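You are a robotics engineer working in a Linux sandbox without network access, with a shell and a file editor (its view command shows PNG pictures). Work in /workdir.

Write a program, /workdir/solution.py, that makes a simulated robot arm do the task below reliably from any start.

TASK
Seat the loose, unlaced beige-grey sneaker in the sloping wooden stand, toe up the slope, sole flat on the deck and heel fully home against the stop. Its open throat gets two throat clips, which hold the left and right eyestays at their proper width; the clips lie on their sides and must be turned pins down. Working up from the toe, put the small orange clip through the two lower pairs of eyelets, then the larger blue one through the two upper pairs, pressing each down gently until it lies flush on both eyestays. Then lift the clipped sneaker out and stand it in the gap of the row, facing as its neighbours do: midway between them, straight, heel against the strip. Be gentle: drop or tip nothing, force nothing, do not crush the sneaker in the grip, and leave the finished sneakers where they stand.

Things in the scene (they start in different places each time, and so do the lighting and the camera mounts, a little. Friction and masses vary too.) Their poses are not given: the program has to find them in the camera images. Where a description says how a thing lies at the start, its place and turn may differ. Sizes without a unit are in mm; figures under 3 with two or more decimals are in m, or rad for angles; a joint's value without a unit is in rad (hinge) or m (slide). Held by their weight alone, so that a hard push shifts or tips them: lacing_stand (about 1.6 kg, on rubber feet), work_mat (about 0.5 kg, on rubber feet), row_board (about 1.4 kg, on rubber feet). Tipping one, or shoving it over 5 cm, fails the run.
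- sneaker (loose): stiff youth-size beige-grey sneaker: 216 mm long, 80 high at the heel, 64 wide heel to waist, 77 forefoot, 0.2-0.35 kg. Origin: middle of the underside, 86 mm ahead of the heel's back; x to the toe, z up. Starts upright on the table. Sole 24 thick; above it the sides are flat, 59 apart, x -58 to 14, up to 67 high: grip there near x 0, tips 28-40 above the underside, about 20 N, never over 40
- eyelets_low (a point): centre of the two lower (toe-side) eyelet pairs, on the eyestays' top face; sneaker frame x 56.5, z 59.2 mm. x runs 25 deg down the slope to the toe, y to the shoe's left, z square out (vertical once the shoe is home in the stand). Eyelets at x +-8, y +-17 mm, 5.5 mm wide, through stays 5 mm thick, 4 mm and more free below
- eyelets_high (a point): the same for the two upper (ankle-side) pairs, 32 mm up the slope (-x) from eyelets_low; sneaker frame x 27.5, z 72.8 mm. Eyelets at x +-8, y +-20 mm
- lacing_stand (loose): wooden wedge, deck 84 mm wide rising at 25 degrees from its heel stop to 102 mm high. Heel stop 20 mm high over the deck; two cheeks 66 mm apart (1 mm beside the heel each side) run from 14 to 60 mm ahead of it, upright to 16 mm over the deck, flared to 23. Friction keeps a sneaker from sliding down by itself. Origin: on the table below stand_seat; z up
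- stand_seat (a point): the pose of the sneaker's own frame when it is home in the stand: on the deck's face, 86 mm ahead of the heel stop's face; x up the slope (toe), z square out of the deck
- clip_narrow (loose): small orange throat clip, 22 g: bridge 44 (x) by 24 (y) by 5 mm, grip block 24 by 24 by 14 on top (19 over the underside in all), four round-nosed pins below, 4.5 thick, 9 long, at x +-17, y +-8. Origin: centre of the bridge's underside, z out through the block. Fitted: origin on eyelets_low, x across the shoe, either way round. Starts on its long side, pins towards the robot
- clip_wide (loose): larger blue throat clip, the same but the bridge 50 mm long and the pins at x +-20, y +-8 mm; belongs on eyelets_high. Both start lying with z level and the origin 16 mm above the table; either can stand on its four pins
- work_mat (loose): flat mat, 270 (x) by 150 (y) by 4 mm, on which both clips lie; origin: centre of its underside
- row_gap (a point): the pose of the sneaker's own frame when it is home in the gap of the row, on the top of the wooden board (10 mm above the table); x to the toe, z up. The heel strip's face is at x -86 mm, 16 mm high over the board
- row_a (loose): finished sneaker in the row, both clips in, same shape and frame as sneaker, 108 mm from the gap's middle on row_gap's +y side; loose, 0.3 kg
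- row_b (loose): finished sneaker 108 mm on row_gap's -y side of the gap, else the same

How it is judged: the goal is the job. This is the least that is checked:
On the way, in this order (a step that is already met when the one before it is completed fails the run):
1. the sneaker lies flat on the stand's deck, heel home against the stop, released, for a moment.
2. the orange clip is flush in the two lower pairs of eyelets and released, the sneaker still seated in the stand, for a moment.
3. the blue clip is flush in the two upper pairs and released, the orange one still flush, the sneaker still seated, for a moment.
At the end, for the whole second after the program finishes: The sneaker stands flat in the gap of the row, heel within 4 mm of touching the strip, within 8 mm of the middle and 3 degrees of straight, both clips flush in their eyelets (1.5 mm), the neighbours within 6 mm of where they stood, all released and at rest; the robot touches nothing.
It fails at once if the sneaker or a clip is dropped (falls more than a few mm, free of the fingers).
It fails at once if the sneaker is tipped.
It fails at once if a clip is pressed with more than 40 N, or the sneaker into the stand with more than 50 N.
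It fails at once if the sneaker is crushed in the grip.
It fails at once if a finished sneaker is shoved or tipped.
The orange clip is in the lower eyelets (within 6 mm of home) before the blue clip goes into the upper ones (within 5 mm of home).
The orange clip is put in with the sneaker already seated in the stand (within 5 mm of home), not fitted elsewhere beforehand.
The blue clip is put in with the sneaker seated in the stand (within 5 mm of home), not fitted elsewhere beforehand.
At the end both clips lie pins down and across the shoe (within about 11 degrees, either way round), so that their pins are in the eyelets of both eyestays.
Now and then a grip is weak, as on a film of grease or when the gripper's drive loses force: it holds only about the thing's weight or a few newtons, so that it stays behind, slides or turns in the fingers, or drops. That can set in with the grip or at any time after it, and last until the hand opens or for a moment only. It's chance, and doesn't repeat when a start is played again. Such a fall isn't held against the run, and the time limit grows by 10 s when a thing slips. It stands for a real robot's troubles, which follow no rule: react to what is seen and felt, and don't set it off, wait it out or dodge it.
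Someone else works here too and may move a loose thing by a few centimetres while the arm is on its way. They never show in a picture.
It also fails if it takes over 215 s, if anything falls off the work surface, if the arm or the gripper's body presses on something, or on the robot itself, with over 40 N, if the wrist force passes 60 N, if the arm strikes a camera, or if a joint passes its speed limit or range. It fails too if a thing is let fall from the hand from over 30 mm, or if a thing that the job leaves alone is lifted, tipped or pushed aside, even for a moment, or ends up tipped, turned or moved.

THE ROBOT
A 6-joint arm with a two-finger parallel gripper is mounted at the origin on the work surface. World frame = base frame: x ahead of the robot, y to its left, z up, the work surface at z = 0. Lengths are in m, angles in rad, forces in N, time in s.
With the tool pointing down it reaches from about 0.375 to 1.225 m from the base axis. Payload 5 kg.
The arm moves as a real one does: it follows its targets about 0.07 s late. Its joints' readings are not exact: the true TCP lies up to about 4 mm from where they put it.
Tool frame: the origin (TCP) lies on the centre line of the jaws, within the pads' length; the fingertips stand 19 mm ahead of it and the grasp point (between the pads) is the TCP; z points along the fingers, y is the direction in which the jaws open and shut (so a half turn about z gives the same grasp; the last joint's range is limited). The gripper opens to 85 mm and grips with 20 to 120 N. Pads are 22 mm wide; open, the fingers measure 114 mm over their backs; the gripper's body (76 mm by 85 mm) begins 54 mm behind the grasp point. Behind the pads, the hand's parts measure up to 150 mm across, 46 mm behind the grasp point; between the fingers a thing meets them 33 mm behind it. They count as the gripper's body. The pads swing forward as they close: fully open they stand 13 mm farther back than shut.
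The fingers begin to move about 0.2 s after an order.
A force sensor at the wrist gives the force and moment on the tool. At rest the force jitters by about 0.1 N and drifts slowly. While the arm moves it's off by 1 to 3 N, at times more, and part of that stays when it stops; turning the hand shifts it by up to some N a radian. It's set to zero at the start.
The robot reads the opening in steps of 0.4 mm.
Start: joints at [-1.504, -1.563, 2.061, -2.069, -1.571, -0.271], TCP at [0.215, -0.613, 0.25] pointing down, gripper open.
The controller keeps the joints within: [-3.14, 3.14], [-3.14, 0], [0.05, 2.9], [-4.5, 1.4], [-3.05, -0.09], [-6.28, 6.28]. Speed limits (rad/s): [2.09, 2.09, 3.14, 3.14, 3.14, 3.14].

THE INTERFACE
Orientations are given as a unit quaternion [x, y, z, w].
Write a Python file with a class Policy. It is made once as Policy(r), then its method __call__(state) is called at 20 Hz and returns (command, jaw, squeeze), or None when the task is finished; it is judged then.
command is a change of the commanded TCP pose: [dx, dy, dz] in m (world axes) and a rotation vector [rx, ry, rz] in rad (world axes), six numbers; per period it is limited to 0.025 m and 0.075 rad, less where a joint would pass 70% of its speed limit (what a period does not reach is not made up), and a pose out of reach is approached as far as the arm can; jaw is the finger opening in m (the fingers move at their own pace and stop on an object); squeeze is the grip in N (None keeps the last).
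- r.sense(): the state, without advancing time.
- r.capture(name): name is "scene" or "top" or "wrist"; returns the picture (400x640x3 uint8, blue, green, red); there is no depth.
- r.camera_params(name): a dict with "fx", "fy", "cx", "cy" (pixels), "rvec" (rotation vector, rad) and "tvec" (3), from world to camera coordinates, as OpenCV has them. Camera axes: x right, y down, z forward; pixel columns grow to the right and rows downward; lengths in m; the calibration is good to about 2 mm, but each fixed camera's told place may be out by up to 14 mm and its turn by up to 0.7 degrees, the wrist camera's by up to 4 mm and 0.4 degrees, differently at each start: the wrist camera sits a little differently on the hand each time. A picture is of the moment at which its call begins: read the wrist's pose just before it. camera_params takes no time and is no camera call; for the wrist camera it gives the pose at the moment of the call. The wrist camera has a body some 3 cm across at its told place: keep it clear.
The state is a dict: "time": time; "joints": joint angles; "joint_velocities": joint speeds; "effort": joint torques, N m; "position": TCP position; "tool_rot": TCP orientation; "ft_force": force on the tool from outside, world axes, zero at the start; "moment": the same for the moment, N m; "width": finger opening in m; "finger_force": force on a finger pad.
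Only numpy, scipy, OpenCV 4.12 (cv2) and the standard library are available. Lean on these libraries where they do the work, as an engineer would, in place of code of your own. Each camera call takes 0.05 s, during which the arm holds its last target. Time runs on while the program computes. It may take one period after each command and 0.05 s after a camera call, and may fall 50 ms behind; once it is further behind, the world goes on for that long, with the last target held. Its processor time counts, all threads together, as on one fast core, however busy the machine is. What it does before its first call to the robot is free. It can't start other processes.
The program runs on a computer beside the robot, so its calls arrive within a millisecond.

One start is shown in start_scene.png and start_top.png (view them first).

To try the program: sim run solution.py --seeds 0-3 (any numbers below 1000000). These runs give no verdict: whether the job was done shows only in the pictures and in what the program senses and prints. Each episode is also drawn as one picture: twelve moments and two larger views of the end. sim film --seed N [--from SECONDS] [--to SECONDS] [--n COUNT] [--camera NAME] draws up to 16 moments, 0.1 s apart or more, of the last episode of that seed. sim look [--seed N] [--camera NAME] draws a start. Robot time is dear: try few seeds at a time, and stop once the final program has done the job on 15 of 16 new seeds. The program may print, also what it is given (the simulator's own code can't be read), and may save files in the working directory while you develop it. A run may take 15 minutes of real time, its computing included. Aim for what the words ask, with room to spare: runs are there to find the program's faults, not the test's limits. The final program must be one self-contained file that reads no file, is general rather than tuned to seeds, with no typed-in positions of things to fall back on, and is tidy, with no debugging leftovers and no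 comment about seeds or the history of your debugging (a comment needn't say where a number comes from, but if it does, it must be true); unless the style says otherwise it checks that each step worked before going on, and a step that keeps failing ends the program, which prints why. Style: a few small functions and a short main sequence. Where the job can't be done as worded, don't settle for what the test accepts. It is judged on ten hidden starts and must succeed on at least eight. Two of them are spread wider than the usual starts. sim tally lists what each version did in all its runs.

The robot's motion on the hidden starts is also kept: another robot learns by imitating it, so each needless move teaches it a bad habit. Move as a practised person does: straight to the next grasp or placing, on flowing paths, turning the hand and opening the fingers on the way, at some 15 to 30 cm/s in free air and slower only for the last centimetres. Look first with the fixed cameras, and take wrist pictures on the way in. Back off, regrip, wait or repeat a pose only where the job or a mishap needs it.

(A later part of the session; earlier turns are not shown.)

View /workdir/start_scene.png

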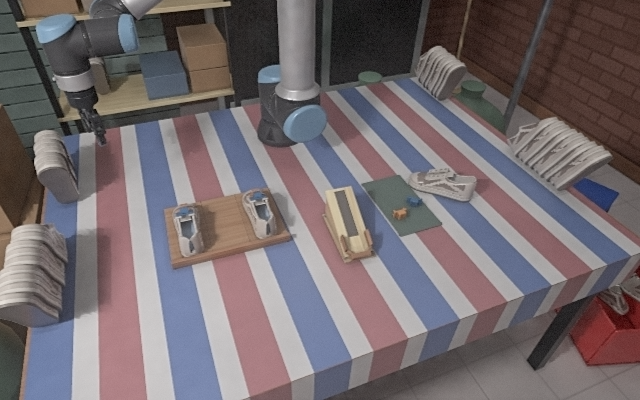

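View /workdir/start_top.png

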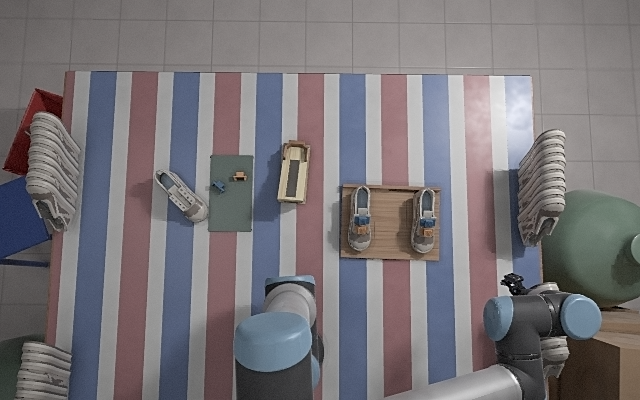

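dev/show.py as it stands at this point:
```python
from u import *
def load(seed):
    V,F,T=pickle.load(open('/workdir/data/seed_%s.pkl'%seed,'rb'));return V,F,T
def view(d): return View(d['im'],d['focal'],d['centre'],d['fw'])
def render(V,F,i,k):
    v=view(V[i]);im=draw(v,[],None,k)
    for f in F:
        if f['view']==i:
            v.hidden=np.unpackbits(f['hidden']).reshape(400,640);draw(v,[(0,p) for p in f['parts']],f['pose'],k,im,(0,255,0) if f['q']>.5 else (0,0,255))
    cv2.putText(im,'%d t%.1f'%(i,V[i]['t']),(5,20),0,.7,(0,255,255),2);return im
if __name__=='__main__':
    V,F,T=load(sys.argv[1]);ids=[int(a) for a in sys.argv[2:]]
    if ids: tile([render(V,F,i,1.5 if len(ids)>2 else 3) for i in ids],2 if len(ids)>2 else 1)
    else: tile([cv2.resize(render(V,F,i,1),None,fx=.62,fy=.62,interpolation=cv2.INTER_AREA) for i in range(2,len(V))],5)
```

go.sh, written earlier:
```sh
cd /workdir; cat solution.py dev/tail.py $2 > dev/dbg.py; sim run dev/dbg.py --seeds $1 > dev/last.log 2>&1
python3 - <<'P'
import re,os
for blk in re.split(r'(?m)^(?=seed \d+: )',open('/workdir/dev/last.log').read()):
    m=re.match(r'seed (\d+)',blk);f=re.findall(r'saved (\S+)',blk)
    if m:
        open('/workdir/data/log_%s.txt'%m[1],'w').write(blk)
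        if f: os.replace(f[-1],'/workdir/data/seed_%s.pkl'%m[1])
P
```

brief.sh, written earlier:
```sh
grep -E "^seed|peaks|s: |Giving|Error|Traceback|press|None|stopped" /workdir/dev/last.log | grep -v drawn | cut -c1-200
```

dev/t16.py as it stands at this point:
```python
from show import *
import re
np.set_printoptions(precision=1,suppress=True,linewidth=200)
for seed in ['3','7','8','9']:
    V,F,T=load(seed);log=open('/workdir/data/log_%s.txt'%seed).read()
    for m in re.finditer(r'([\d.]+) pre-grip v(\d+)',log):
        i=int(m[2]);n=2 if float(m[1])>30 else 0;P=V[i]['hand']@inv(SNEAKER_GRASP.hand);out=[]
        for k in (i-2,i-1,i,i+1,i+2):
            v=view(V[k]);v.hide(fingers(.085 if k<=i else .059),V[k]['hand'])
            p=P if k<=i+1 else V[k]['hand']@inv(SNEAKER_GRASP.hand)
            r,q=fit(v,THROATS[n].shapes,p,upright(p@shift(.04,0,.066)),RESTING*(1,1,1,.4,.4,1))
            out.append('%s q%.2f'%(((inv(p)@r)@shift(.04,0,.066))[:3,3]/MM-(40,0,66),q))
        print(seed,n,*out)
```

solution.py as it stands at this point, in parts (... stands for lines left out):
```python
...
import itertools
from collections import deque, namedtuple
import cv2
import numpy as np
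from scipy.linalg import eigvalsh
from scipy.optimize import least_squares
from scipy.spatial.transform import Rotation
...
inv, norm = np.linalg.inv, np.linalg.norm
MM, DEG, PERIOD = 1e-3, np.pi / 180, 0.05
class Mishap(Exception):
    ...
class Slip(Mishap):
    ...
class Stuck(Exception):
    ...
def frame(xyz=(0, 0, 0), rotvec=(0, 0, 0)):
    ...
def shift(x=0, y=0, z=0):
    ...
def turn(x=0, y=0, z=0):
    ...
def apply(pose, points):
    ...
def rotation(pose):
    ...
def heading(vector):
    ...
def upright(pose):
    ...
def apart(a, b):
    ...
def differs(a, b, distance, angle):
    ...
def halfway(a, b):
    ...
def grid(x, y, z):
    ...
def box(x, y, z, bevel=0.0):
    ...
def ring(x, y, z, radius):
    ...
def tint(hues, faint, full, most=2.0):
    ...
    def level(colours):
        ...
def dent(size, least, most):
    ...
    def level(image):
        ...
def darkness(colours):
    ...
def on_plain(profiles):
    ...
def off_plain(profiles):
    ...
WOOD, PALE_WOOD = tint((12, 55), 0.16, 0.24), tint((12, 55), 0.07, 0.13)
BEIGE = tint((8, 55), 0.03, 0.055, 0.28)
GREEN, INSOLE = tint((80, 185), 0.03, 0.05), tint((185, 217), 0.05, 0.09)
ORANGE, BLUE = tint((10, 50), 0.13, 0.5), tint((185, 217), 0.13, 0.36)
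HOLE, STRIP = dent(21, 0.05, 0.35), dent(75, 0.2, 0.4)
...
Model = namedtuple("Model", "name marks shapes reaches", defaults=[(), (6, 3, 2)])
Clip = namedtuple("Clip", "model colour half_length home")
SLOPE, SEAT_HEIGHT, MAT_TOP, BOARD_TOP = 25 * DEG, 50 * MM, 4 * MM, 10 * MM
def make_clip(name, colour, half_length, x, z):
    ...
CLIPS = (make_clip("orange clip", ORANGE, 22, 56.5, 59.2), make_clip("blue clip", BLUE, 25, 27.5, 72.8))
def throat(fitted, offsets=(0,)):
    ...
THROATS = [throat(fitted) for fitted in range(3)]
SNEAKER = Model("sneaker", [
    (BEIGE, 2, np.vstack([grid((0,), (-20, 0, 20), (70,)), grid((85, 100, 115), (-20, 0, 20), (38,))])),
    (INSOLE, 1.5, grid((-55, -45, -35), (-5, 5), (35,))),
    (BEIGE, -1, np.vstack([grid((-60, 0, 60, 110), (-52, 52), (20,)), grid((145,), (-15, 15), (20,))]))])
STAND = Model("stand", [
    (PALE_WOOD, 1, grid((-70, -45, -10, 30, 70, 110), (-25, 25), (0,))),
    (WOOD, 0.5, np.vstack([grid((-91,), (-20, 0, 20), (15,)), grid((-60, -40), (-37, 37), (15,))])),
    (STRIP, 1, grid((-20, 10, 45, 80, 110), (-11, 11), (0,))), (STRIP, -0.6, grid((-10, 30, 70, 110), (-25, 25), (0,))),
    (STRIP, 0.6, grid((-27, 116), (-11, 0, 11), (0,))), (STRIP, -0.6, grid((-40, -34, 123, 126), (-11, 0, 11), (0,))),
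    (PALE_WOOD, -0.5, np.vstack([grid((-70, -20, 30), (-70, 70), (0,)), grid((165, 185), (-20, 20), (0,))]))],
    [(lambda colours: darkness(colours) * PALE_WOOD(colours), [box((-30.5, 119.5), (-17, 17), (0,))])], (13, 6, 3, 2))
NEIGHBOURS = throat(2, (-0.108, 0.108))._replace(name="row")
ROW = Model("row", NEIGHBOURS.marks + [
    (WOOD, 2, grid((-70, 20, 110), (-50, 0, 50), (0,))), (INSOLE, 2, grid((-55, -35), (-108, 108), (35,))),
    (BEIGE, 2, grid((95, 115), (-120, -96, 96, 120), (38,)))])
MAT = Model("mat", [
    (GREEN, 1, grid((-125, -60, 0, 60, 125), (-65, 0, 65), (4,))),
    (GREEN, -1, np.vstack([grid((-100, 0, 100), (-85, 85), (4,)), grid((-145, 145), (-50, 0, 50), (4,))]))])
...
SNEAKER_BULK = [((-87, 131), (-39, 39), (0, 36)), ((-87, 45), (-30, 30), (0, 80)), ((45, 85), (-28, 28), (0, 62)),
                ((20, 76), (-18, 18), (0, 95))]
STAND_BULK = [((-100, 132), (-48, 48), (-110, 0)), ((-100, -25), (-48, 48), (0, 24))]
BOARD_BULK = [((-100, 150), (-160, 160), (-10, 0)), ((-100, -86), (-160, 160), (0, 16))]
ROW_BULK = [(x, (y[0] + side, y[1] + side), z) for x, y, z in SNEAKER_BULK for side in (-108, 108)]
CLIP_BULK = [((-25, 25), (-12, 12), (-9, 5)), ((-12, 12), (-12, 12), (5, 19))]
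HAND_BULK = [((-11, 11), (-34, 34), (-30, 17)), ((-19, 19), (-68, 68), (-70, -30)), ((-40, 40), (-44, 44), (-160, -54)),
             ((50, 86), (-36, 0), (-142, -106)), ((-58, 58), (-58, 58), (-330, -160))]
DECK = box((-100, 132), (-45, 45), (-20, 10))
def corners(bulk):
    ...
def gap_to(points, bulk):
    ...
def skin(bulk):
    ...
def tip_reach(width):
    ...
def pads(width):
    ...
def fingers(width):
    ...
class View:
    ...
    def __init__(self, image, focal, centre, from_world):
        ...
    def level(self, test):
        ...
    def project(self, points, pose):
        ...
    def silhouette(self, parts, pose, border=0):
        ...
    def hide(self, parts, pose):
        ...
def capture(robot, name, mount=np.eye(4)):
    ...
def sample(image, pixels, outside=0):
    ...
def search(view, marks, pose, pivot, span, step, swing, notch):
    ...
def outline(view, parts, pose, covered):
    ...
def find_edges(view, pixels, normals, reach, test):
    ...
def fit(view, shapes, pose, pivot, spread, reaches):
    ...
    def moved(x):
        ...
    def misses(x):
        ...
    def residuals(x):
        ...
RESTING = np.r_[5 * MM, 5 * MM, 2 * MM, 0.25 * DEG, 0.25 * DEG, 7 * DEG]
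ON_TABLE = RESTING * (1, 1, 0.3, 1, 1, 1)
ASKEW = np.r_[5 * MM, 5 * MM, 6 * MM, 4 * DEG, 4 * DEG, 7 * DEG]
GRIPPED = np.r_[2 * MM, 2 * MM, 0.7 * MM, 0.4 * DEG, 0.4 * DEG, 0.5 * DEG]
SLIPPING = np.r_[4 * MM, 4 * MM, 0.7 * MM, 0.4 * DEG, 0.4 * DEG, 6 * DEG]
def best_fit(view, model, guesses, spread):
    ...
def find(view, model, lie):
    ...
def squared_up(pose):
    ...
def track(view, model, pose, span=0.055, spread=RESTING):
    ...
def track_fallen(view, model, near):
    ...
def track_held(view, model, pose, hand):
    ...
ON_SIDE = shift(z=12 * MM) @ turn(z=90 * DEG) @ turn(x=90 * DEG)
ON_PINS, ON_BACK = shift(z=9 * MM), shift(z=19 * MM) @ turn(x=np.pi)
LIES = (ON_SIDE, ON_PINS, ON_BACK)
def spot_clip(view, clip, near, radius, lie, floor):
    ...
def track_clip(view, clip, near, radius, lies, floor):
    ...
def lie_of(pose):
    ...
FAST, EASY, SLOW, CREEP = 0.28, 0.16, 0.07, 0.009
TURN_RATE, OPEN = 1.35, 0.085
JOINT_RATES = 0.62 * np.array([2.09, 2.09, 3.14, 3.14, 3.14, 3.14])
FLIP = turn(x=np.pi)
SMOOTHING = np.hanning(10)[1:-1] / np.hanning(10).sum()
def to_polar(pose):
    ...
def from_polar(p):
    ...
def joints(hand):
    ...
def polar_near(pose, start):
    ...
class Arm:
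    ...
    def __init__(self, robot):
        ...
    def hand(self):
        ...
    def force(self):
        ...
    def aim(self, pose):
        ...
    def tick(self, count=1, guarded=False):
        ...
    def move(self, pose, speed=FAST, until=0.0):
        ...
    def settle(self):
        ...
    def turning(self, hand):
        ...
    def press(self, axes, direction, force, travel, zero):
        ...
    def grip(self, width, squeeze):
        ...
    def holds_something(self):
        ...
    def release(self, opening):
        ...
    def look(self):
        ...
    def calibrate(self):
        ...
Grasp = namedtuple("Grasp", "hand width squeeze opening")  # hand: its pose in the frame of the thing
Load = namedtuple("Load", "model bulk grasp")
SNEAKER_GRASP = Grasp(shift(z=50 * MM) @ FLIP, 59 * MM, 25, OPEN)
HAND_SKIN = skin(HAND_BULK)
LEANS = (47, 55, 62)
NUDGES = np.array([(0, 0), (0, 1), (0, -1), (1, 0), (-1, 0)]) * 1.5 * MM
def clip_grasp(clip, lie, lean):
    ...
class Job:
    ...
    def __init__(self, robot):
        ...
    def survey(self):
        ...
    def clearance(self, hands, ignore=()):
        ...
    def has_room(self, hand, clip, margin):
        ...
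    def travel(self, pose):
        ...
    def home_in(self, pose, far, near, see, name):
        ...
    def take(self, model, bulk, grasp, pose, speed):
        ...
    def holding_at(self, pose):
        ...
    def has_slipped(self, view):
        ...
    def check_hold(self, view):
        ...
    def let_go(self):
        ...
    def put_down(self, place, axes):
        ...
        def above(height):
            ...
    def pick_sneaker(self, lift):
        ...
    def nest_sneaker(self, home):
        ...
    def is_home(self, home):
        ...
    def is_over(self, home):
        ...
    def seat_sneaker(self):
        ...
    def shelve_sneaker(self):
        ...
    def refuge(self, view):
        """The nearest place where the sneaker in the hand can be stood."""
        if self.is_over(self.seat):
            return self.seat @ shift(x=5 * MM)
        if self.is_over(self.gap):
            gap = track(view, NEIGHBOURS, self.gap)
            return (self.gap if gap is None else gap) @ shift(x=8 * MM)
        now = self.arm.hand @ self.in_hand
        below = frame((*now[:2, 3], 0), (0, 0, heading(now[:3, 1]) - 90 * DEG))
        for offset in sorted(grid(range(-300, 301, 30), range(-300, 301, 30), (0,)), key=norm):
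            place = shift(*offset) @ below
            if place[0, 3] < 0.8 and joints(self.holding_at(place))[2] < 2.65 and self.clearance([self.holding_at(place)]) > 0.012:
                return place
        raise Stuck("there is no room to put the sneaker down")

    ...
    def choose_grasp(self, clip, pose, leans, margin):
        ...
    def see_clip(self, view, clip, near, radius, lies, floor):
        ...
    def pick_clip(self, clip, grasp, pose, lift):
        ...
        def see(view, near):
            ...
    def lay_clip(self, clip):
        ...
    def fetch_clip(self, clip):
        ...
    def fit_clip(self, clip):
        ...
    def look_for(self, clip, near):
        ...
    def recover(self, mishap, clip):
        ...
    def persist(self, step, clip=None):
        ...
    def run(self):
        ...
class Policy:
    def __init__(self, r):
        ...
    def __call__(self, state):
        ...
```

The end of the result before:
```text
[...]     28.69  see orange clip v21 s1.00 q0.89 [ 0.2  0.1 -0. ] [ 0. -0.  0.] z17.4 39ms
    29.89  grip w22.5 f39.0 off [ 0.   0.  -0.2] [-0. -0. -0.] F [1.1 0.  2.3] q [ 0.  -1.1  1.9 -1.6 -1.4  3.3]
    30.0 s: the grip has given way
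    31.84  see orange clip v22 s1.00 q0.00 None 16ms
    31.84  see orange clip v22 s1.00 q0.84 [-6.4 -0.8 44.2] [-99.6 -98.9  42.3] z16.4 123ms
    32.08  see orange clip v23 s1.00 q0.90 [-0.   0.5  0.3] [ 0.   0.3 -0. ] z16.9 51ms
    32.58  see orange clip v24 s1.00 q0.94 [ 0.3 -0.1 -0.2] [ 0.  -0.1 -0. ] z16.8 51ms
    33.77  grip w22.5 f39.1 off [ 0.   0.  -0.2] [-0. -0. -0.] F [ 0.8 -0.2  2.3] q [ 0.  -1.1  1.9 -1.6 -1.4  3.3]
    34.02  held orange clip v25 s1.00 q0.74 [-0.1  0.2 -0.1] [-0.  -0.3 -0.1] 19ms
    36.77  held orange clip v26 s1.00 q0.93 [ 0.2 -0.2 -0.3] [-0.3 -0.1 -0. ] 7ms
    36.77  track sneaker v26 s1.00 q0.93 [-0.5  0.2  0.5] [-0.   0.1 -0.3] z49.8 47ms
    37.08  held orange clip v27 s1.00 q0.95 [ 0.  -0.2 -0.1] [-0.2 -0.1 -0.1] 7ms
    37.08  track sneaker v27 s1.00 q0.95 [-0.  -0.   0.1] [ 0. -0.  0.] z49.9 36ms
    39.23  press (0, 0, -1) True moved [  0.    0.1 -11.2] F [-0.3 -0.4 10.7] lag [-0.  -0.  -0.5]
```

```bash
cd /workdir && python3 - <<'E'
s=open('solution.py').read()
a='''            gap = track(view, NEIGHBOURS, self.gap)
            return (self.gap if gap is None else gap) @ shift(x=8 * MM)
'''
assert a in s
s=s.replace(a,'''            if (gap := track(view, NEIGHBOURS, self.gap)) is not None:
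                self.gap = gap
            return self.gap @ shift(x=8 * MM)
''')
open('solution.py','w').write(s)
E
bash dev/go.sh 11,17,18-23; bash dev/brief.sh
```

```text
seed 11: ran (42.61 s, 0.66 s of it while the program computed)
  peaks (forces smoothed over 0.04 s; joint_speed as a share of its limit): {'wrist_N': 12.05, 'joint_speed': 0.48}
    11.66  press (0, 0, -1) True moved [-0.3  0.1 -3.1] F [ 1.8 -0.2  6.5] lag [ 0.2 -0.  -0.5]
    12.41  press (-1, 0, 0) True moved [-4.3 -0.  -0.1] F [ 5.5 -0.1  3.3] lag [-0.6  0.   0.1]
    14.51  see orange clip v9 s1.00 q0.50 None 52ms
    21.86  press (0, 0, -1) True moved [ -0.    0.  -10.4] F [-0.7 -0.5  7.5] lag [ 0.   0.  -0.6]
    30.31  press (0, 0, -1) True moved [ -0.2  -0.4 -10.3] F [-1.  -2.2  6.5] lag [ 0.   0.2 -0.6]
    39.31  press (0, 0, -1) True moved [-0.1  0.1 -3.2] F [ 0.8 -2.3 10.1] lag [-0.   0.1 -0.5]
    40.01  press (-1, 0, 0) True moved [-4.1 -0.1 -0.1] F [ 5.1 -0.1  1.2] lag [-0.8  0.2  0.2]
seed 17: ran (48.63 s, 0.72 s of it while the program computed)
  peaks (forces smoothed over 0.04 s; joint_speed as a share of its limit): {'wrist_N': 12.76, 'joint_speed': 0.51}
    11.29  press (0, 0, -1) True moved [-0.2  0.1 -3. ] F [ 1.6 -0.6  6.3] lag [ 0.2 -0.1 -0.6]
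    12.09  press (-1, 0, 0) True moved [-4.3  0.  -0. ] F [7.4 0.  4.6] lag [-0.4  0.   0.1]
    15.7 s: the grip has given way
    18.54  press (0, 0, -1) True moved [  0.1   0.  -11.2] F [-0.4  0.3  5.3] lag [-0.1 -0.  -0.5]
    20.04  see orange clip v12 s1.00 q0.00 None 11ms
    27.27  press (0, 0, -1) True moved [  0.    0.  -11.3] F [-0.3 -0.4 10.1] lag [-0.   0.  -0.7]
    35.73  press (0, 0, -1) True moved [  0.    0.  -11.3] F [-0.6 -0.8  7.5] lag [-0.   0.  -0.6]
    45.23  press (0, 0, -1) True moved [-0.   0.  -3.9] F [ 2.6 -1.   9.3] lag [-0.2  0.2 -0.4]
    46.02  press (-1, 0, 0) True moved [-4.7 -0.1 -0.2] F [5.6 0.5 1.2] lag [-0.8  0.2  0.4]
seed 18: ran (49.26 s, 0.96 s of it while the program computed)
  peaks (forces smoothed over 0.04 s; joint_speed as a share of its limit): {'wrist_N': 13.19, 'joint_speed': 0.54}; upsets: ['sneaker was moved 35 mm at 5.0 s']
    11.66  press (0, 0, -1) True moved [-0.2  0.1 -3.1] F [ 1.6 -0.4  6.2] lag [ 0.2 -0.  -0.5]
    12.41  press (-1, 0, 0) True moved [-4.4  0.  -0. ] F [ 7.5 -0.2  3.8] lag [-0.6  0.   0.1]
    21.31  press (0, 0, -1) True moved [  0.    0.1 -10.8] F [-0.5 -0.8 10.7] lag [-0.  -0.  -0.8]
    29.76  press (0, 0, -1) True moved [  0.    0.  -10.8] F [-0.3 -1.   8.6] lag [-0.   0.  -0.7]
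    35.1 s: the sneaker has slipped in the fingers
    37.46  press (0, 0, -1) True moved [-0.1  0.  -7.1] F [ 0.6 -0.   3.9] lag [ 0.   0.  -0.3]
    45.86  press (0, 0, -1) True moved [-0.2  0.1 -3.2] F [ 2.2 -0.9 10.5] lag [-0.   0.  -0.5]
    46.66  press (-1, 0, 0) True moved [-4.6 -0.1 -0.1] F [6.7 0.1 3.3] lag [-0.9  0.1  0.3]
seed 19: ran (43.31 s, 0.66 s of it while the program computed)
  peaks (forces smoothed over 0.04 s; joint_speed as a share of its limit): {'wrist_N': 13.2, 'joint_speed': 0.58}
    12.66  press (0, 0, -1) True moved [-0.2  0.1 -2.3] F [ 1.9 -0.3  6.2] lag [ 0.2 -0.  -0.5]
    13.36  press (-1, 0, 0) True moved [-3.8 -0.  -0.1] F [ 6.8 -0.3  3.7] lag [-0.6  0.   0.1]
    22.36  press (0, 0, -1) True moved [ -0.    0.  -10.4] F [-0.   0.1 10.3] lag [-0.   0.  -0.7]
    30.41  press (0, 0, -1) True moved [ -0.    0.  -10.3] F [-0.6 -1.   5.9] lag [ 0.   0.  -0.6]
    39.81  press (0, 0, -1) True moved [-0.1  0.1 -2.8] F [ 1.8 -0.8  7.8] lag [-0.1  0.1 -0.4]
    40.71  press (-1, 0, 0) True moved [-5.6 -0.1 -0.1] F [10.2 -0.3  7.2] lag [-0.7  0.1  0.3]
seed 20: ran (52.68 s, 0.82 s of it while the program computed)
  peaks (forces smoothed over 0.04 s; joint_speed as a share of its limit): {'wrist_N': 13.57, 'joint_speed': 0.57}; upsets: ['sneaker was moved 26 mm at 4.6 s']
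    11.72  press (0, 0, -1) True moved [-0.2  0.1 -2.7] F [ 1.7 -0.6  6. ] lag [ 0.2 -0.  -0.5]
    12.43  press (-1, 0, 0) True moved [-3.9  0.  -0.1] F [ 7.8 -0.   4.5] lag [-0.4  0.   0.1]
    21.27  press (0, 0, -1) True moved [  0.    0.  -11.2] F [ 0.4 -0.4 10.6] lag [-0.  -0.  -0.7]
    25.5 s: the grip has given way
    27.27  see blue clip v18 s1.00 q0.00 None 3ms
    33.60  press (0, 0, -1) True moved [  0.    0.  -11.2] F [-0.2 -0.8 10. ] lag [-0.   0.  -0.6]
    40.2 s: the sneaker has slipped in the fingers
    42.85  press (0, 0, -1) True moved [-0.1  0.1 -5.6] F [-0.4 -0.5  3.6] lag [-0.1  0.1 -0.3]
    49.33  press (0, 0, -1) True moved [-0.1  0.1 -4.1] F [ 2.4 -1.2 11. ] lag [-0.   0.  -0.5]
    50.08  press (-1, 0, 0) True moved [-4.3 -0.1 -0.1] F [ 8.9 -0.1  4.7] lag [-0.7  0.1  0.3]
seed 21: ran (49.09 s, 0.69 s of it while the program computed)
  peaks (forces smoothed over 0.04 s; joint_speed as a share of its limit): {'wrist_N': 11.8, 'joint_speed': 0.52}
    11.76  press (0, 0, -1) True moved [-0.2  0.1 -2.3] F [ 2.  -0.4  6.2] lag [ 0.2 -0.  -0.5]
    12.51  press (-1, 0, 0) True moved [-4.1  0.  -0. ] F [ 8.3 -0.   4.8] lag [-0.5  0.   0.1]
    18.1 s: the grip has given way
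    20.81  press (0, 0, -1) True moved [ 0.1 -0.  -6.4] F [-0.3 -0.   3.5] lag [-0.   0.  -0.6]
    22.31  see orange clip v14 s1.00 q0.00 None 11ms
    28.49  press (0, 0, -1) True moved [ -0.   -0.  -11.3] F [ 0.4 -0.7  6.2] lag [ 0.   0.  -0.6]
    36.84  press (0, 0, -1) True moved [  0.    0.  -11.1] F [ 0.2 -0.8  9.7] lag [-0.   0.  -0.5]
    45.74  press (0, 0, -1) True moved [-0.2  0.2 -4.3] F [ 1.7 -2.2 12.8] lag [ 0.  -0.  -0.3]
    46.49  press (-1, 0, 0) True moved [-4.3 -0.2 -0.2] F [ 9.3 -0.3  5.7] lag [-0.8  0.2  0.3]
seed 22: ran (56.46 s, 0.86 s of it while the program computed)
  peaks (forces smoothed over 0.04 s; joint_speed as a share of its limit): {'wrist_N': 10.71, 'joint_speed': 0.62}
    11.54  press (0, 0, -1) True moved [-0.2  0.2 -2.2] F [ 1.4 -0.4  6.2] lag [ 0.2 -0.1 -0.5]
    12.34  press (-1, 0, 0) True moved [-4.6  0.  -0. ] F [ 5.2 -0.2  2.6] lag [-0.6  0.   0.1]
    21.74  press (0, 0, -1) True moved [  0.   0. -11.] F [0.1 0.1 6.1] lag [-0.   0.  -0.6]
    25.9 s: the grip has given way
    29.04  press (0, 0, -1) True moved [  0.1   0.  -11.5] F [-0.8 -0.   5.7] lag [-0.1 -0.  -0.5]
    30.54  see blue clip v18 s1.00 q0.00 None 7ms
    37.12  press (0, 0, -1) True moved [  0.1   0.  -11.4] F [-0.7 -1.3 10.6] lag [-0.   0.  -0.5]
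    43.7 s: the sneaker has slipped in the fingers
    46.52  press (0, 0, -1) True moved [-0.1  0.1 -7. ] F [-1.  -0.6  4.2] lag [-0.   0.  -0.2]
    53.01  press (0, 0, -1) True moved [-0.2  0.1 -4.1] F [ 2.3 -0.6 10.2] lag [-0.  -0.  -0.5]
    53.86  press (-1, 0, 0) True moved [-4.4 -0.1 -0.3] F [8.7 0.5 4.1] lag [-0.7  0.2  0.3]
seed 23: ran (42.18 s, 0.68 s of it while the program computed)
  peaks (forces smoothed over 0.04 s; joint_speed as a share of its limit): {'wrist_N': 12.08, 'joint_speed': 0.54}; upsets: ['sneaker was moved 27 mm at 5.1 s']
    11.82  press (0, 0, -1) True moved [-0.2  0.  -2.4] F [ 1.7 -0.   6.3] lag [ 0.2  0.  -0.4]
    12.57  press (-1, 0, 0) True moved [-4.2  0.  -0.1] F [7.2 0.2 4.2] lag [-0.6  0.   0.1]
    21.12  press (0, 0, -1) True moved [ -0.    0.  -10.9] F [ 0.1 -1.   7.5] lag [ 0.   0.  -0.6]
    29.52  press (0, 0, -1) True moved [ -0.    0.1 -11.2] F [-0.6 -0.4 10.6] lag [ 0.  -0.  -0.5]
    38.88  press (0, 0, -1) True moved [-0.3  0.2 -3.9] F [ 1.9 -1.  12.8] lag [ 0.1 -0.  -0.4]
    39.58  press (-1, 0, 0) True moved [-4.1 -0.1 -0.1] F [9.  0.2 5.5] lag [-1.   0.2  0.3]
```

```bash
cd /workdir/dev; for s in 12 18 20 22; do grep -B4 -A3 "the sneaker has slipped" ../data/log_$s.txt | cut -c1-130; echo; done; python3 - <<'E'
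from show import *
import re
ims=[]
for s in '12 18 20 22'.split():
    V,F,T=load(s);log=open('/workdir/data/log_%s.txt'%s).read()
    i=int(re.search(r'held sneaker v(\d+).*\n.*the sneaker has slipped',log)[1])
    ims+=[render(V,F,k,1.5)[:,250:750] for k in (i-1,i,i+1)]
tile(ims,6)
E
```

View /workdir/pics/z.png

```text
    39.75  track sneaker v25 s1.00 q0.87 [ 0.1 -0.2 -1.8] [ 0.1 -0.   0.1] z48.2 31ms
    41.00  grip w58.8 f29.2 off [-0.   0.  -0.1] [-0. -0. -0.] F [0.  1.4 2.8] q [-0.2 -1.5  2.2 -1.9 -1.6 -3.1]
    41.40  held sneaker v26 s1.00 q0.79 [-0.3  0.1  3.1] [0.2 0.6 0. ] 11ms
    43.05  held sneaker v27 s1.00 q0.61 [-4.4 -0.4 -1.6] [-0.1  4.1  0. ] 27ms
    43.0 s: the sneaker has slipped in the fingers
    43.50  held sneaker v28 s1.00 q0.68 [-0.  0.  0.] [-0.4  0.   0. ] 27ms
    43.50  track row v28 s0.77 q0.75 [1.4 7.3 0.7] [ 0.1 -0.2 -0.3] z10.7 63ms
    45.85  press (0, 0, -1) True moved [-0.1  0.1 -6.9] F [ 2.2 -1.5 11.5] lag [-0.1  0.1 -0.5]

    32.96  track sneaker v22 s1.00 q0.70 [-0.3 -0.4 -2.8] [0.  0.1 0.4] z47.0 35ms
    33.41  track sneaker v23 s1.00 q0.79 [ 0.2 -0.3 -1.4] [-0.4 -0.  -0.7] z45.8 35ms
    34.66  grip w58.8 f29.2 off [-0.  -0.  -0.1] [ 0.  -0.1 -0.2] F [ 1.1 -0.1  1.4] q [-0.2 -1.2  1.9 -1.8 -1.7 -3.4]
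    35.06  held sneaker v24 s1.00 q0.74 [-0.4 -0.   3.6] [-0.   0.5  0.1] 11ms
    35.1 s: the sneaker has slipped in the fingers
    35.51  held sneaker v25 s1.00 q0.85 [-0.4  0.2  1.2] [ 0.2  0.3 -0.1] 7ms
    37.46  press (0, 0, -1) True moved [-0.1  0.  -7.1] F [ 0.6 -0.   3.9] lag [ 0.   0.  -0.3]
    40.36  track sneaker v28 s1.00 q0.89 [2.9 1.3 0.4] [ 0.9 -1.7 -0.3] z49.6 39ms

    37.25  track sneaker v26 s1.00 q0.88 [ 0.2 -0.1  0.1] [0.1 0.  0.1] z49.2 39ms
    38.50  grip w58.8 f29.5 off [-0.  -0.  -0.1] [ 0.  -0.1 -0.1] F [ 2.  -2.6  1.2] q [-0.3 -1.3  2.  -1.9 -1.6 -3.3]
    38.90  held sneaker v27 s1.00 q0.97 [-0.4 -0.   1.3] [ 0.1  0.7 -0.2] 11ms
    40.20  held sneaker v28 s1.00 q0.84 [-3.3 -0.1 -4.4] [0.1 3.5 0.2] 31ms
    40.2 s: the sneaker has slipped in the fingers
    40.65  held sneaker v29 s1.00 q0.86 [-0.4  0.5  0. ] [ 0.1  0.3 -0. ] 7ms
    40.65  track row v29 s0.97 q0.77 [  4.4 -12.7   0.8] [-0.3 -0.   2.2] z10.8 47ms
    42.85  press (0, 0, -1) True moved [-0.1  0.1 -5.6] F [-0.4 -0.5  3.6] lag [-0.1  0.1 -0.3]

    40.72  track sneaker v26 s1.00 q0.92 [ 0.  -0.  -0.1] [-0.  0. -0.] z50.0 31ms
    41.97  grip w58.8 f28.8 off [-0.  -0.  -0.1] [ 0. -0.  0.] F [-0.3  0.9  2.2] q [-0.3 -1.3  2.1 -1.9 -1.8  2.7]
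    42.37  held sneaker v27 s1.00 q0.81 [-0.2 -0.   0.3] [-0.1 -0.   0. ] 11ms
    43.72  held sneaker v28 s1.00 q0.76 [-6.7 -0.3 -3.3] [0.2 5.6 0.2] 31ms
    43.7 s: the sneaker has slipped in the fingers
    44.17  held sneaker v29 s1.00 q0.67 [-0.2  0.2  0.3] [-0.2  0.2 -0. ] 27ms
    44.17  track row v29 s1.00 q0.84 [-10.3 -12.9   1.1] [-0.2 -0.1  0.5] z11.1 47ms
    46.52  press (0, 0, -1) True moved [-0.1  0.1 -7. ] F [-1.  -0.6  4.2] lag [-0.   0.  -0.2]
```

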